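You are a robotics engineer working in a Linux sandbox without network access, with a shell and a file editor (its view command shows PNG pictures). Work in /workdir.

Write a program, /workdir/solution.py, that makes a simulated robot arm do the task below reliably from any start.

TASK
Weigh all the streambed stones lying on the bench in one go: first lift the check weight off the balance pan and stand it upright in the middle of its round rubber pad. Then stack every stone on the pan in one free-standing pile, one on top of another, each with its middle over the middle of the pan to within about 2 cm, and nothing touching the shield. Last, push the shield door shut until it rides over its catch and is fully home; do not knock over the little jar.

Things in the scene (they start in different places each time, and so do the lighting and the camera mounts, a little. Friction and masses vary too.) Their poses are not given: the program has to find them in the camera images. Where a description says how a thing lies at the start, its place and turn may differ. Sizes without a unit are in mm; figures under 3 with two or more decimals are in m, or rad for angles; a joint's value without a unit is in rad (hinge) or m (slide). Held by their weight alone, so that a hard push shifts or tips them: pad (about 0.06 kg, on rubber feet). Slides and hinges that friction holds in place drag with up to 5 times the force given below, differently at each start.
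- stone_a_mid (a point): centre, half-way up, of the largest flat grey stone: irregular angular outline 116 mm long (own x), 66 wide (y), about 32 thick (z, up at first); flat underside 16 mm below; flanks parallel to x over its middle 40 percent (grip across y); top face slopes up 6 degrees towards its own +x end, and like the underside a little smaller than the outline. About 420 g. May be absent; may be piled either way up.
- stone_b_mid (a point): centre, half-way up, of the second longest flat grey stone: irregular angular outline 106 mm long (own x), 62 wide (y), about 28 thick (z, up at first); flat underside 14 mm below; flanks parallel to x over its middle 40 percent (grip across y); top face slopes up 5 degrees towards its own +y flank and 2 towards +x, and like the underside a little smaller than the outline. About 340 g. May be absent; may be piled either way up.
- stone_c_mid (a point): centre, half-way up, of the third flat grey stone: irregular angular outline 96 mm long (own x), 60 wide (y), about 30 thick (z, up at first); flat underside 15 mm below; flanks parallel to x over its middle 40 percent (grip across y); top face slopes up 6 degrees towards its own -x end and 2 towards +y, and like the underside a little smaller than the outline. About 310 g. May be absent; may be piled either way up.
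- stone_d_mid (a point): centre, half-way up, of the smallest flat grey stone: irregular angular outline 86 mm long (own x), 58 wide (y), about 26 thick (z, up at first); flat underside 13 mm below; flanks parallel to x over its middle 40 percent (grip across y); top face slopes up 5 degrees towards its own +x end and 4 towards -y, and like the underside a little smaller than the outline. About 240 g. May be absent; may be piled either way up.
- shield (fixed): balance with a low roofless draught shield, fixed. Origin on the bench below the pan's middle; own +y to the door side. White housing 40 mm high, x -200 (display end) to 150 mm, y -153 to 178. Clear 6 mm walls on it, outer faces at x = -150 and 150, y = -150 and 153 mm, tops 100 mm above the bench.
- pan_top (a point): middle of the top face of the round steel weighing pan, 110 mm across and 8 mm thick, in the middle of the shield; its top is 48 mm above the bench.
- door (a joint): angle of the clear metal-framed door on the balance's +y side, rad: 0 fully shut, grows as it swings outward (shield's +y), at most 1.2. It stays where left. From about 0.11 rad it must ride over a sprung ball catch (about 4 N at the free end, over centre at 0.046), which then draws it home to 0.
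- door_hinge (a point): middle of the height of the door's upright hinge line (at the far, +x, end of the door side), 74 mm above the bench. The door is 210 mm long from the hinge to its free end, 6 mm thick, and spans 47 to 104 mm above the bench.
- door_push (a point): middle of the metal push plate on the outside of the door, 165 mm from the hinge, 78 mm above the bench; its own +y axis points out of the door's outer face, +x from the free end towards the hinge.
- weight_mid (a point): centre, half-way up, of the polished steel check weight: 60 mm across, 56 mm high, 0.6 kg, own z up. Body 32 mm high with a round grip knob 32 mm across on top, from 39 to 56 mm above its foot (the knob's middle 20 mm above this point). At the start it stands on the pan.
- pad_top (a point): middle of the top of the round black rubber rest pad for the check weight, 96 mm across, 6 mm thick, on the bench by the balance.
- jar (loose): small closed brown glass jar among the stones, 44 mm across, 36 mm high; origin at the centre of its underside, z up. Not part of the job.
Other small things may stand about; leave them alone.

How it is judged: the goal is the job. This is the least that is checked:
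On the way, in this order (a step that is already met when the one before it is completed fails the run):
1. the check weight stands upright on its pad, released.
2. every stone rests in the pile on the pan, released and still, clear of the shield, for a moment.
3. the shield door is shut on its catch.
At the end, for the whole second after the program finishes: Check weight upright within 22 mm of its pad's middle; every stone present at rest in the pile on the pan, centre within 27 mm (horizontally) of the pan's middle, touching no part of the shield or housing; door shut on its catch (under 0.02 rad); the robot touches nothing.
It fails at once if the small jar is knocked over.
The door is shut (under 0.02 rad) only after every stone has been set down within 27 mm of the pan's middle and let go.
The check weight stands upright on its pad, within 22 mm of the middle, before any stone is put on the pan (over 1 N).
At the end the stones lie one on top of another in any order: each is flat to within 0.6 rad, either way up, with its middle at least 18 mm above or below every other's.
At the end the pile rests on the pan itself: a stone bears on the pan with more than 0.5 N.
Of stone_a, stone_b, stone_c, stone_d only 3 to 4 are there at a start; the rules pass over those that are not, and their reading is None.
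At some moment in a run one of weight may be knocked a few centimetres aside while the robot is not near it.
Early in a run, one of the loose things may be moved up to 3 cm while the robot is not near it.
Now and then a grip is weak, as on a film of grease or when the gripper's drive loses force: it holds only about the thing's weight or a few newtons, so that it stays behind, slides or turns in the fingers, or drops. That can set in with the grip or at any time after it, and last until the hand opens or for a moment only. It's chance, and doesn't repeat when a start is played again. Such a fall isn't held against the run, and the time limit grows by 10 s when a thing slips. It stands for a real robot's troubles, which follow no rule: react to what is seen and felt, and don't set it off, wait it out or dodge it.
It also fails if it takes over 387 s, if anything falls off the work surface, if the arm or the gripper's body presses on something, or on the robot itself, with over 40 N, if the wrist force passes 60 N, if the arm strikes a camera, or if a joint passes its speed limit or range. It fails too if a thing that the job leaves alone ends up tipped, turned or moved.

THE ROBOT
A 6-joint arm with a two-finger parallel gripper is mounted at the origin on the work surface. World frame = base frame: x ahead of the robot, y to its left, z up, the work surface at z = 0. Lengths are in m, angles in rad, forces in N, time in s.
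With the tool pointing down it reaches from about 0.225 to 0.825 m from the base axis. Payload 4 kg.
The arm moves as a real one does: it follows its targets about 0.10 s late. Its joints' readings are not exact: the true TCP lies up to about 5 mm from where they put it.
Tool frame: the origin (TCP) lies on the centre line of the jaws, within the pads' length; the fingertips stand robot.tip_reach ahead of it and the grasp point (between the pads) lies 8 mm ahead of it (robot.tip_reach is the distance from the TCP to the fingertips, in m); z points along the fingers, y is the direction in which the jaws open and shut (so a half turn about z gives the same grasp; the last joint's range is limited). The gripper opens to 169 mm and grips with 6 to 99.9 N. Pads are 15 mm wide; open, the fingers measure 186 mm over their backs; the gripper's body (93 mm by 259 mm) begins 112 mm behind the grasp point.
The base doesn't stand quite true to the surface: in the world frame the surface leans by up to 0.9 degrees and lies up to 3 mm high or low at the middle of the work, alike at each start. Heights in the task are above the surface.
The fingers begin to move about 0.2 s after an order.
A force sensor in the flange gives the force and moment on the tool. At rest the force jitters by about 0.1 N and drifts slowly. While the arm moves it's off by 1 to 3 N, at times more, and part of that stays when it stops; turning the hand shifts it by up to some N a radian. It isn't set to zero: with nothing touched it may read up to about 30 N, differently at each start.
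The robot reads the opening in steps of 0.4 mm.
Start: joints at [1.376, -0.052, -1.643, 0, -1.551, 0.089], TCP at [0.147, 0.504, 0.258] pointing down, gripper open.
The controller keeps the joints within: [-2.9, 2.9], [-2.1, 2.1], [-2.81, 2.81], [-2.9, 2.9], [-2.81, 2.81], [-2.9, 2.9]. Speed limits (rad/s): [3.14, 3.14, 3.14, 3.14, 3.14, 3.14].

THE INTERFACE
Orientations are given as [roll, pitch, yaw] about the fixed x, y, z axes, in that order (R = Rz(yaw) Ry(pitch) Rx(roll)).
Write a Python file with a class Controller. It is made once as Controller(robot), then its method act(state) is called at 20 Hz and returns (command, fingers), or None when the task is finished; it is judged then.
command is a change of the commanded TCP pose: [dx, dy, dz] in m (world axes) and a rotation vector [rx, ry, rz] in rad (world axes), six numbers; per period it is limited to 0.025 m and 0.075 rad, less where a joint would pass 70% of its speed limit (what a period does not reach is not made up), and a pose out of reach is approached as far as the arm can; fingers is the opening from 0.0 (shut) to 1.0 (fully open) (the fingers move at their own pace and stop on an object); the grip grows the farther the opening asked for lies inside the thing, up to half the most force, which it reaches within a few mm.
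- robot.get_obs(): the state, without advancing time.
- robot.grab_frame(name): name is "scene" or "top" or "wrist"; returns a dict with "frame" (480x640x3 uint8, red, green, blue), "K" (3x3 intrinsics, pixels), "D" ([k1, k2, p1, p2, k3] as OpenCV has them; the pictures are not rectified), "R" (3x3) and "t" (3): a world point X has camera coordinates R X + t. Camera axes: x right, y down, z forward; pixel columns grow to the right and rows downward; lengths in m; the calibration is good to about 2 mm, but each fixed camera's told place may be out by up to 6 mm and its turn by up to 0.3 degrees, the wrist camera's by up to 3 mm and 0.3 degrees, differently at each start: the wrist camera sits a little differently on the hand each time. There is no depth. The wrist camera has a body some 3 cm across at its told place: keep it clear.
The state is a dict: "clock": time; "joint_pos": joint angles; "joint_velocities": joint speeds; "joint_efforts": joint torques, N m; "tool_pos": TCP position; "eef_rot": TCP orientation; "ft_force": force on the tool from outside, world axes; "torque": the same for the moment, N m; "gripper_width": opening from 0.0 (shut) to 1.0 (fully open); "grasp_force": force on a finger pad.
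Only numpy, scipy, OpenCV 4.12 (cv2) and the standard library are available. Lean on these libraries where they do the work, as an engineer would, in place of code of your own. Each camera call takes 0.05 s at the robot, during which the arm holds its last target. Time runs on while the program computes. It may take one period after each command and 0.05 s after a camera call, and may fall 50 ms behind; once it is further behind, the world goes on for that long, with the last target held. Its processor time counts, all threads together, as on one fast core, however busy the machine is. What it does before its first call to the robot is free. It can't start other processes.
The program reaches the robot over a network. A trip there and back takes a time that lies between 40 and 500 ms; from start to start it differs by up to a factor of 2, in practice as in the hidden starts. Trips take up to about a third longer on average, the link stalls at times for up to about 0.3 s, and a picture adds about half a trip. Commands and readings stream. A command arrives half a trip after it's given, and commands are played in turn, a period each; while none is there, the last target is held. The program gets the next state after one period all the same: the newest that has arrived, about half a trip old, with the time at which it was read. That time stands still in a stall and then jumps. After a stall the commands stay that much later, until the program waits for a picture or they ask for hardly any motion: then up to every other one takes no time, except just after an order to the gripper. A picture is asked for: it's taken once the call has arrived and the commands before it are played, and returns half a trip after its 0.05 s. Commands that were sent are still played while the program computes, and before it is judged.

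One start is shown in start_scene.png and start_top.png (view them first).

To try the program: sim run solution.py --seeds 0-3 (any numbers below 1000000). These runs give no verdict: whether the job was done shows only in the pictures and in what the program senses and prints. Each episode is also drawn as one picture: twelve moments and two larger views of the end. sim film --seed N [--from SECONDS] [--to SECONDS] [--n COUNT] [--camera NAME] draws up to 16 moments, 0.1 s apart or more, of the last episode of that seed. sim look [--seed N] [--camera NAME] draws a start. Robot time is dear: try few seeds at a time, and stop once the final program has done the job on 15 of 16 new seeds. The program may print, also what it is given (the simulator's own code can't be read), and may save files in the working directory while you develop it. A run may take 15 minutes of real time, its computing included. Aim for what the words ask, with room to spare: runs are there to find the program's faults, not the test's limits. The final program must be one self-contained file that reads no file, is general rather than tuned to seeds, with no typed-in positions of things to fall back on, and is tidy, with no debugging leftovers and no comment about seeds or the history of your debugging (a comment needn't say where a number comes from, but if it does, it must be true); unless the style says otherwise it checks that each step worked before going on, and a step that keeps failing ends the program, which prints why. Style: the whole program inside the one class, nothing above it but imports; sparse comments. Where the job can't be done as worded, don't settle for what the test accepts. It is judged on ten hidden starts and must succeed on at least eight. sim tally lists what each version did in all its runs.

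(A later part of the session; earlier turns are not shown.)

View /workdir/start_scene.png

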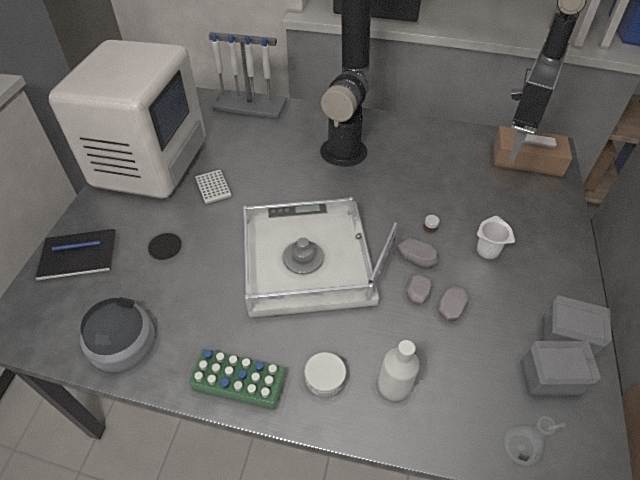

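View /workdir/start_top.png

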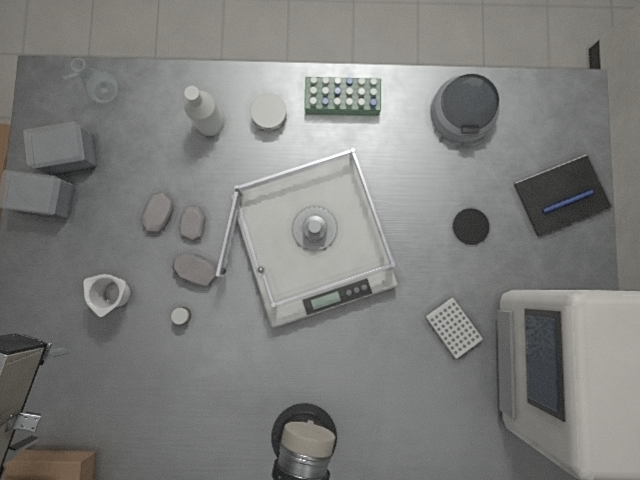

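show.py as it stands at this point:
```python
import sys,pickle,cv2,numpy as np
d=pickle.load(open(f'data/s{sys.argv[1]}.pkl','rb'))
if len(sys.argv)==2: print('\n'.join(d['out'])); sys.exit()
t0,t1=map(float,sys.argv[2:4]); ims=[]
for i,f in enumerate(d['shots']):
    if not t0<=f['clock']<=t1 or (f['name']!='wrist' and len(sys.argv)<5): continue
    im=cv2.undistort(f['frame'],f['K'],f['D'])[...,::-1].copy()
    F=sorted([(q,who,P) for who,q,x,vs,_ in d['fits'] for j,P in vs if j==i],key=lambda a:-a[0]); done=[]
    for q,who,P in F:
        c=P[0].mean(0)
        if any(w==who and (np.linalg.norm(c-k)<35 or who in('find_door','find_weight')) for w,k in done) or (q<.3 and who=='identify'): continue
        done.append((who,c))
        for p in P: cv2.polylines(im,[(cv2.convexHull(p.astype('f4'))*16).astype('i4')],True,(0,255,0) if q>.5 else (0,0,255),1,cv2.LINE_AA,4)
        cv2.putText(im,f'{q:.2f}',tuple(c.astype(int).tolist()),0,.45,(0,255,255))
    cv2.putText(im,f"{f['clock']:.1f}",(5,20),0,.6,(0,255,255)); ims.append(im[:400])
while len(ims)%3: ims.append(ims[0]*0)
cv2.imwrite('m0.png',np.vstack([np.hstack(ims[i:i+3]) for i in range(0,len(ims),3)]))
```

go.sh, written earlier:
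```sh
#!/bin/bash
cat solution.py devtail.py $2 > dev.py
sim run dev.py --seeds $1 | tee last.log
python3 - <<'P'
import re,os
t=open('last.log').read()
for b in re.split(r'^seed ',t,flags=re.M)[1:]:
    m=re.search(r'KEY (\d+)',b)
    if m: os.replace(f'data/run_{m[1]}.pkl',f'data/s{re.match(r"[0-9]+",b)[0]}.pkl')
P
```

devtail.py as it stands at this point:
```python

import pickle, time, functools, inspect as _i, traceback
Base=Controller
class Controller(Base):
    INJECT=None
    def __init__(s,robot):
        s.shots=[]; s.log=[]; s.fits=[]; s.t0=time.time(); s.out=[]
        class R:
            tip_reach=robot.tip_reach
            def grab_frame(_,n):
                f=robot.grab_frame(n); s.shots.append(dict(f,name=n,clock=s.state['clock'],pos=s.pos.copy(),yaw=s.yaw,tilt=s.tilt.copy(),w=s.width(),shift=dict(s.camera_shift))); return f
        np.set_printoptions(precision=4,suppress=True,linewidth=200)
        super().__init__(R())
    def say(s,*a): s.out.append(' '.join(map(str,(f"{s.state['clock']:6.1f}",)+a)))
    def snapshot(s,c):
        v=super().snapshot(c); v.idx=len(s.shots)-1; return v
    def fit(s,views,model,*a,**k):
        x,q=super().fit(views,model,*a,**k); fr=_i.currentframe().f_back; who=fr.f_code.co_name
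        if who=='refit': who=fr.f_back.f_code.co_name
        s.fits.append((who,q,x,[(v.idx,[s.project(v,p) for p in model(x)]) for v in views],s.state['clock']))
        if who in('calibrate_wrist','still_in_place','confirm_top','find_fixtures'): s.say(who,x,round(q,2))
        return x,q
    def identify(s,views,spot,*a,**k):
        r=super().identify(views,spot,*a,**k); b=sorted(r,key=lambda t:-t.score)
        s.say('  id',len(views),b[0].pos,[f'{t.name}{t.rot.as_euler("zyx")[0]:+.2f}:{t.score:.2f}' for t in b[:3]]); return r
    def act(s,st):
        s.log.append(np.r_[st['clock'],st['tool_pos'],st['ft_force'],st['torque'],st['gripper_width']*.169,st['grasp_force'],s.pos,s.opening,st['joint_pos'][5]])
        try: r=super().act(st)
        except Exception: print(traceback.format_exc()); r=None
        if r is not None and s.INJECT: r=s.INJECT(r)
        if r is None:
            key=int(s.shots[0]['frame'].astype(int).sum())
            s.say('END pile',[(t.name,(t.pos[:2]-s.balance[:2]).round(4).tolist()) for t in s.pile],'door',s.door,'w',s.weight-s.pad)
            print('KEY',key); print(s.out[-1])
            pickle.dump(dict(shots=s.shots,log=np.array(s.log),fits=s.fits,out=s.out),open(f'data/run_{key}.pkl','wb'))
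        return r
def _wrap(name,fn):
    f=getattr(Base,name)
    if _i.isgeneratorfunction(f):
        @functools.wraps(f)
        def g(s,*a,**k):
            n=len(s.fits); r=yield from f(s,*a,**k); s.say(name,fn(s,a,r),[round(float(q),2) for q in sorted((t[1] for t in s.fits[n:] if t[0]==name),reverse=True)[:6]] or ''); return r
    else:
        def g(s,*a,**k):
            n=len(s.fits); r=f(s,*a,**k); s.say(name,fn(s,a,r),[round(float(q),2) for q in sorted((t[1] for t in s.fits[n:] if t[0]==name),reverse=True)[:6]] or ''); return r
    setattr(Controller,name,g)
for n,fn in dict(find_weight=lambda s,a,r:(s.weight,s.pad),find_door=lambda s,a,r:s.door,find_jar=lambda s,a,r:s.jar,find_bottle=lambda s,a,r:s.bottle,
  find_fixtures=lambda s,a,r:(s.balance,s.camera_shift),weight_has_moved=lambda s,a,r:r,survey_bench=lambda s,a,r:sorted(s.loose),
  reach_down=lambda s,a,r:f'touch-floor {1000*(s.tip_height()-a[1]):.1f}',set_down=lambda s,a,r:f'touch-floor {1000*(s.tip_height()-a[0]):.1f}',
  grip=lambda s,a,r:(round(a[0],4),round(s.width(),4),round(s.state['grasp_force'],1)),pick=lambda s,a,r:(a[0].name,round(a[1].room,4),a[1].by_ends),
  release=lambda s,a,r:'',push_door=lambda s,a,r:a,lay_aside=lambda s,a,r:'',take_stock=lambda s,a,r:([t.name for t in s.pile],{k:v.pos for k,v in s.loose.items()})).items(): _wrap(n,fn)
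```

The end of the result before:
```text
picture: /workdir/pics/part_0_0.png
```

```bash
cd /workdir; sed -i 's/        if r is not None and s.INJECT/        if st["clock"]>s.CAP: r=None\n        if r is not None and s.INJECT/; s/    INJECT=None/    INJECT=None; CAP=384/' devtail.py; echo "Controller.CAP=235" > cap.py; time ./go.sh 0-1 cap.py; python3 show.py 0; python3 show.py 1
```

```text
seed 0: ran (236.58 s, 5.64 s of it while the program computed)
  peaks (forces smoothed over 0.04 s; joint_speed as a share of its limit): {'wrist_N': 22.95, 'joint_speed': 0.44}
  printed:
    KEY 92683441
     235.0 END pile [('a', [0.0052, 0.0013]), ('b', [-0.0002, 0.0053]), ('c', [-0.0055, -0.0002])] door 0.5757223889402164 w [0.0038 0.0004 0.    ]
seed 1: stopped at 59.78 s: the arm or the gripper's body pressed on something with over 40 N (gripper body/arm wrist3 on analyser_c0) (59.78 s, 3.05 s of it while the program computed)
  peaks (forces smoothed over 0.04 s; joint_speed as a share of its limit): {'wrist_N': 41.16, 'joint_speed': 0.4}
seed 0 drawn, picture: /workdir/pics/film_42_0.png
seed 1 drawn, picture: /workdir/pics/film_42_1.png
2 run
   0.7 find_fixtures [ 0.5138 -0.2376  5.9733] 0.67
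   8.8 calibrate_wrist [ 0.511  -0.2403 -0.301 ] 0.66
   8.8 calibrate_wrist [ 0.5092 -0.241  -0.3107 -0.0057] 0.51
   8.8 calibrate_wrist [ 0.5094 -0.2411] 0.71
  13.7 calibrate_wrist [ 0.5108 -0.2383 -0.3113] 0.66
  13.7 calibrate_wrist [ 0.5091 -0.2377 -0.3118 -0.0049] 0.61
  13.7 calibrate_wrist [ 0.5097 -0.2365] 0.74
  13.7 find_fixtures [ 0.5147 -0.2386 -0.3112] 0.72
  13.7 find_fixtures [ 0.4969 -0.2415 -0.3137] 0.63
  13.7 find_bottle [0.8177 0.2958 0.    ] [0.5, 0.31, 0.31, 0.25, 0.24, 0.23]
  13.7 find_fixtures (array([ 0.5095, -0.2388, -0.3113]), {'top': array([-0.0052, -0.0002,  0.    ]), 'scene': array([0.0126, 0.0027, 0.    ]), 'wrist': array([ 0.0021, -0.0008, -0.    ])}) [0.72, 0.67, 0.63]
  18.0 find_weight (array([ 0.515 , -0.2406,  0.0427]), array([ 0.4874, -0.4929,  0.0007])) [0.59, 0.34, 0.29, 0.26, 0.24, 0.24]
  25.6 reach_down touch-floor 2.9 
  26.7 grip (0.06, 0.0592, 49.9) 
  37.2 set_down touch-floor -1.8 
  39.2 release  
  40.6 find_weight (array([ 0.4897, -0.4932,  0.0036]), array([ 0.4904, -0.4919,  0.0036])) [0.78, 0.36, 0.3, 0.27, 0.24, 0.19]
  47.9 find_door 0.5749432183049215 [0.5, 0.46, 0.31, 0.25, 0.25, 0.25]
  57.5   id 1 [0.686  0.1979 0.0136] ['a-2.90:0.59', 'a+0.27:0.54', 'b+0.22:0.41']
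  57.5   id 2 [0.4428 0.271  0.0115] ['b-2.32:0.60', 'c+0.79:0.47', 'd-2.34:0.45']
  57.5   id 1 [0.5039 0.1476 0.0105] ['d+0.72:0.69', 'c-2.43:0.54', 'c+0.76:0.53']
  57.5   id 2 [0.5515 0.3686 0.0125] ['c-1.04:0.66', 'b+2.16:0.57', 'c+2.07:0.54']
  57.5   id 1 [0.35   0.4687 0.0115] ['b+1.79:0.48', 'd+2.04:0.41', 'b-1.34:0.40']
  57.5   id 2 [0.3384 0.4791 0.0105] ['d+0.21:0.34', 'd-2.97:0.33', 'c+0.21:0.33']
  57.5 find_jar [0.3239 0.3238 0.    ] [0.61, 0.44, 0.3]
  57.5 survey_bench ['a', 'b', 'c', 'd'] 
  60.4 weight_has_moved True 
  66.7 find_weight (array([ 0.509 , -0.5608, -0.0024]), array([ 0.5058, -0.5422,  0.0036])) [0.74, 0.33, 0.31, 0.29, 0.28, 0.25]
  73.6 reach_down touch-floor 6.0 
  74.8 grip (0.06, 0.0592, 50.8) 
  83.4 set_down touch-floor 3.2 
  85.4 release  
  86.7 find_weight (array([ 0.5088, -0.5426,  0.0036]), array([ 0.505 , -0.543 ,  0.0036])) [0.76, 0.4, 0.37, 0.33, 0.26, 0.2]
  92.4 weight_has_moved False 
  93.3   id 1 [0.6862 0.1971 0.0136] ['a-2.92:0.56', 'a+0.26:0.52', 'd+0.26:0.46']
 102.1 reach_down touch-floor -0.8 
 103.2 grip (np.float64(0.066), 0.0657, 50.1) 
 104.7 pick ('a', 0.012, False) 
 105.0 still_in_place [ 0.0019  0.0015 -0.0021  0.0013  0.0142] 0.45
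 108.2 still_in_place [ 0.0012  0.0013 -0.0014 -0.      0.0169] 0.44
 115.1 set_down touch-floor -2.9 
 117.1 release  
 120.2 confirm_top [ 0.0052  0.0013  0.0061 -0.      0.     -0.0287] 0.49
 123.2 weight_has_moved False 
 123.7   id 1 [0.4425 0.2703 0.0108] ['b-2.32:0.65', 'c+0.76:0.56', 'c-2.35:0.50']
 123.7   id 1 [0.5038 0.1474 0.01  ] ['d+0.69:0.77', 'd-2.37:0.44']
 123.7   id 1 [0.5515 0.3679 0.0117] ['c-1.06:0.63', 'c+2.06:0.50']
 123.7 find_jar [0.3397 0.3244 0.    ] [0.78, 0.17]
 132.7 reach_down touch-floor -1.6 
 133.8 grip (np.float64(0.062), 0.0617, 49.8) 
 135.3 pick ('b', 0.012, False) 
 135.8 still_in_place [ 0.003   0.0005 -0.0025 -0.0152  0.0321] 0.68
 139.2 still_in_place [ 0.0034  0.0001 -0.0032 -0.0053  0.011 ] 0.56
 143.7 set_down touch-floor 6.1 
 145.7 release  
 148.8 confirm_top [-0.0002  0.0053  0.0009 -0.     -0.      0.0156] 0.53
 152.4 weight_has_moved False 
 152.8   id 1 [0.5516 0.3687 0.0105] ['c-1.04:0.67', 'c+2.08:0.46', 'd+2.05:0.39']
 161.2 reach_down touch-floor -0.6 
 162.3 grip (np.float64(0.06), 0.0596, 49.9) 
 163.9 pick ('c', 0.012, False) 
 164.3 still_in_place [ 0.0012  0.0005 -0.0043 -0.0812  0.0283] 0.7
 168.0 still_in_place [ 0.0015  0.0007 -0.0057 -0.008   0.0061] 0.57
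 174.2 set_down touch-floor -1.3 
 176.2 release  
 179.2 confirm_top [-0.004  -0.0024 -0.0039  0.     -0.      0.0924] 0.57
 181.9 weight_has_moved False 
 182.3   id 1 [0.504  0.1461 0.0089] ['d+0.71:0.79', 'd-2.49:0.55']
 190.8 reach_down touch-floor 0.3 
 191.9 grip (np.float64(0.058), 0.0574, 49.9) 
 193.8 pick ('d', 0.012, False) 
 194.1 still_in_place [ 0.0019  0.001  -0.0001 -0.1427  0.0015] 0.78
 207.9 set_down touch-floor -1.8 
 209.9 release  
 209.9 lay_aside  
 216.9   id 2 [ 0.5265 -0.235   0.1088] ['d-1.98:0.37', 'd+1.10:0.33', 'd-1.93:0.33']
 216.9   id 2 [ 0.5887 -0.2373  0.1108] ['d-1.75:0.22', 'd+1.31:0.21', 'd-1.90:0.20']
 216.9   id 2 [ 0.391  -0.1781  0.0584] ['d-1.88:0.30', 'd+1.25:0.29', 'd+1.32:0.28']
 216.9   id 2 [ 0.3602 -0.2778  0.0659] ['d-1.89:0.31', 'd+1.32:0.29', 'd-1.88:0.27']
 216.9   id 2 [ 0.5032 -0.2205  0.156 ] ['d-2.36:0.36', 'd+0.78:0.34', 'd+0.77:0.34']
 216.9   id 2 [ 0.5767 -0.2407  0.1309] ['d-1.99:0.27', 'd-1.94:0.25', 'd+1.02:0.24']
 216.9   id 2 [ 0.6492 -0.0968  0.1612] ['d+1.87:0.22', 'd-1.26:0.22', 'd+1.97:0.21']
 216.9   id 2 [ 0.4091 -0.1477  0.155 ] ['d+1.26:0.26', 'd-1.89:0.24', 'd+1.28:0.24']
 216.9 confirm_top [-0.0015  0.0022 -0.0012  0.      0.      0.0285] 0.63
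 222.0 find_door 0.5757223889402164 [0.49, 0.47, 0.31, 0.26, 0.25, 0.25]
 229.1   id 1 [0.5511 0.3711 0.0083] ['d+2.10:0.79', 'd-1.02:0.53', 'd+2.28:0.53']
 229.1   id 1 [0.3431 0.4689 0.0068] ['d-1.39:0.41', 'd+1.80:0.38', 'd+1.93:0.36']
 229.1   id 2 [0.3758 0.4419 0.0074] ['d+1.94:0.30', 'd+2.13:0.28', 'd-1.22:0.26']
 229.1 survey_bench ['d'] 
 229.1 take_stock (['a', 'b', 'c'], {'d': array([0.5511, 0.3711, 0.0083])}) 
 231.6 weight_has_moved False 
 232.1   id 1 [0.551  0.3708 0.0083] ['d+2.09:0.72', 'd+2.24:0.52', 'd-1.03:0.49']
 235.0 END pile [('a', [0.0052, 0.0013]), ('b', [-0.0002, 0.0053]), ('c', [-0.0055, -0.0002])] door 0.5757223889402164 w [0.0038 0.0004 0.    ]

real	3m13.189s
user	0m0.042s
sys	0m0.010s
Traceback (most recent call last):
  File "/workdir/show.py", line 2, in <module>
    d=pickle.load(open(f'data/s{sys.argv[1]}.pkl','rb'))
                  ~~~~^^^^^^^^^^^^^^^^^^^^^^^^^^^^^^^^^
FileNotFoundError: [Errno 2] No such file or directory: 'data/s1.pkl'
```

```bash
cd /workdir; python3 show.py 0 8 125; sim film --seed 1 --from 54 --to 60 --n 6 --camera scene; sim film --seed 1 --from 54 --to 60 --n 6 --camera top
```

View /workdir/m0.png

View /workdir/pics/film_42_1.png

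```text
picture: /workdir/pics/part_1_1.png
picture: /workdir/pics/part_2_1.png
```

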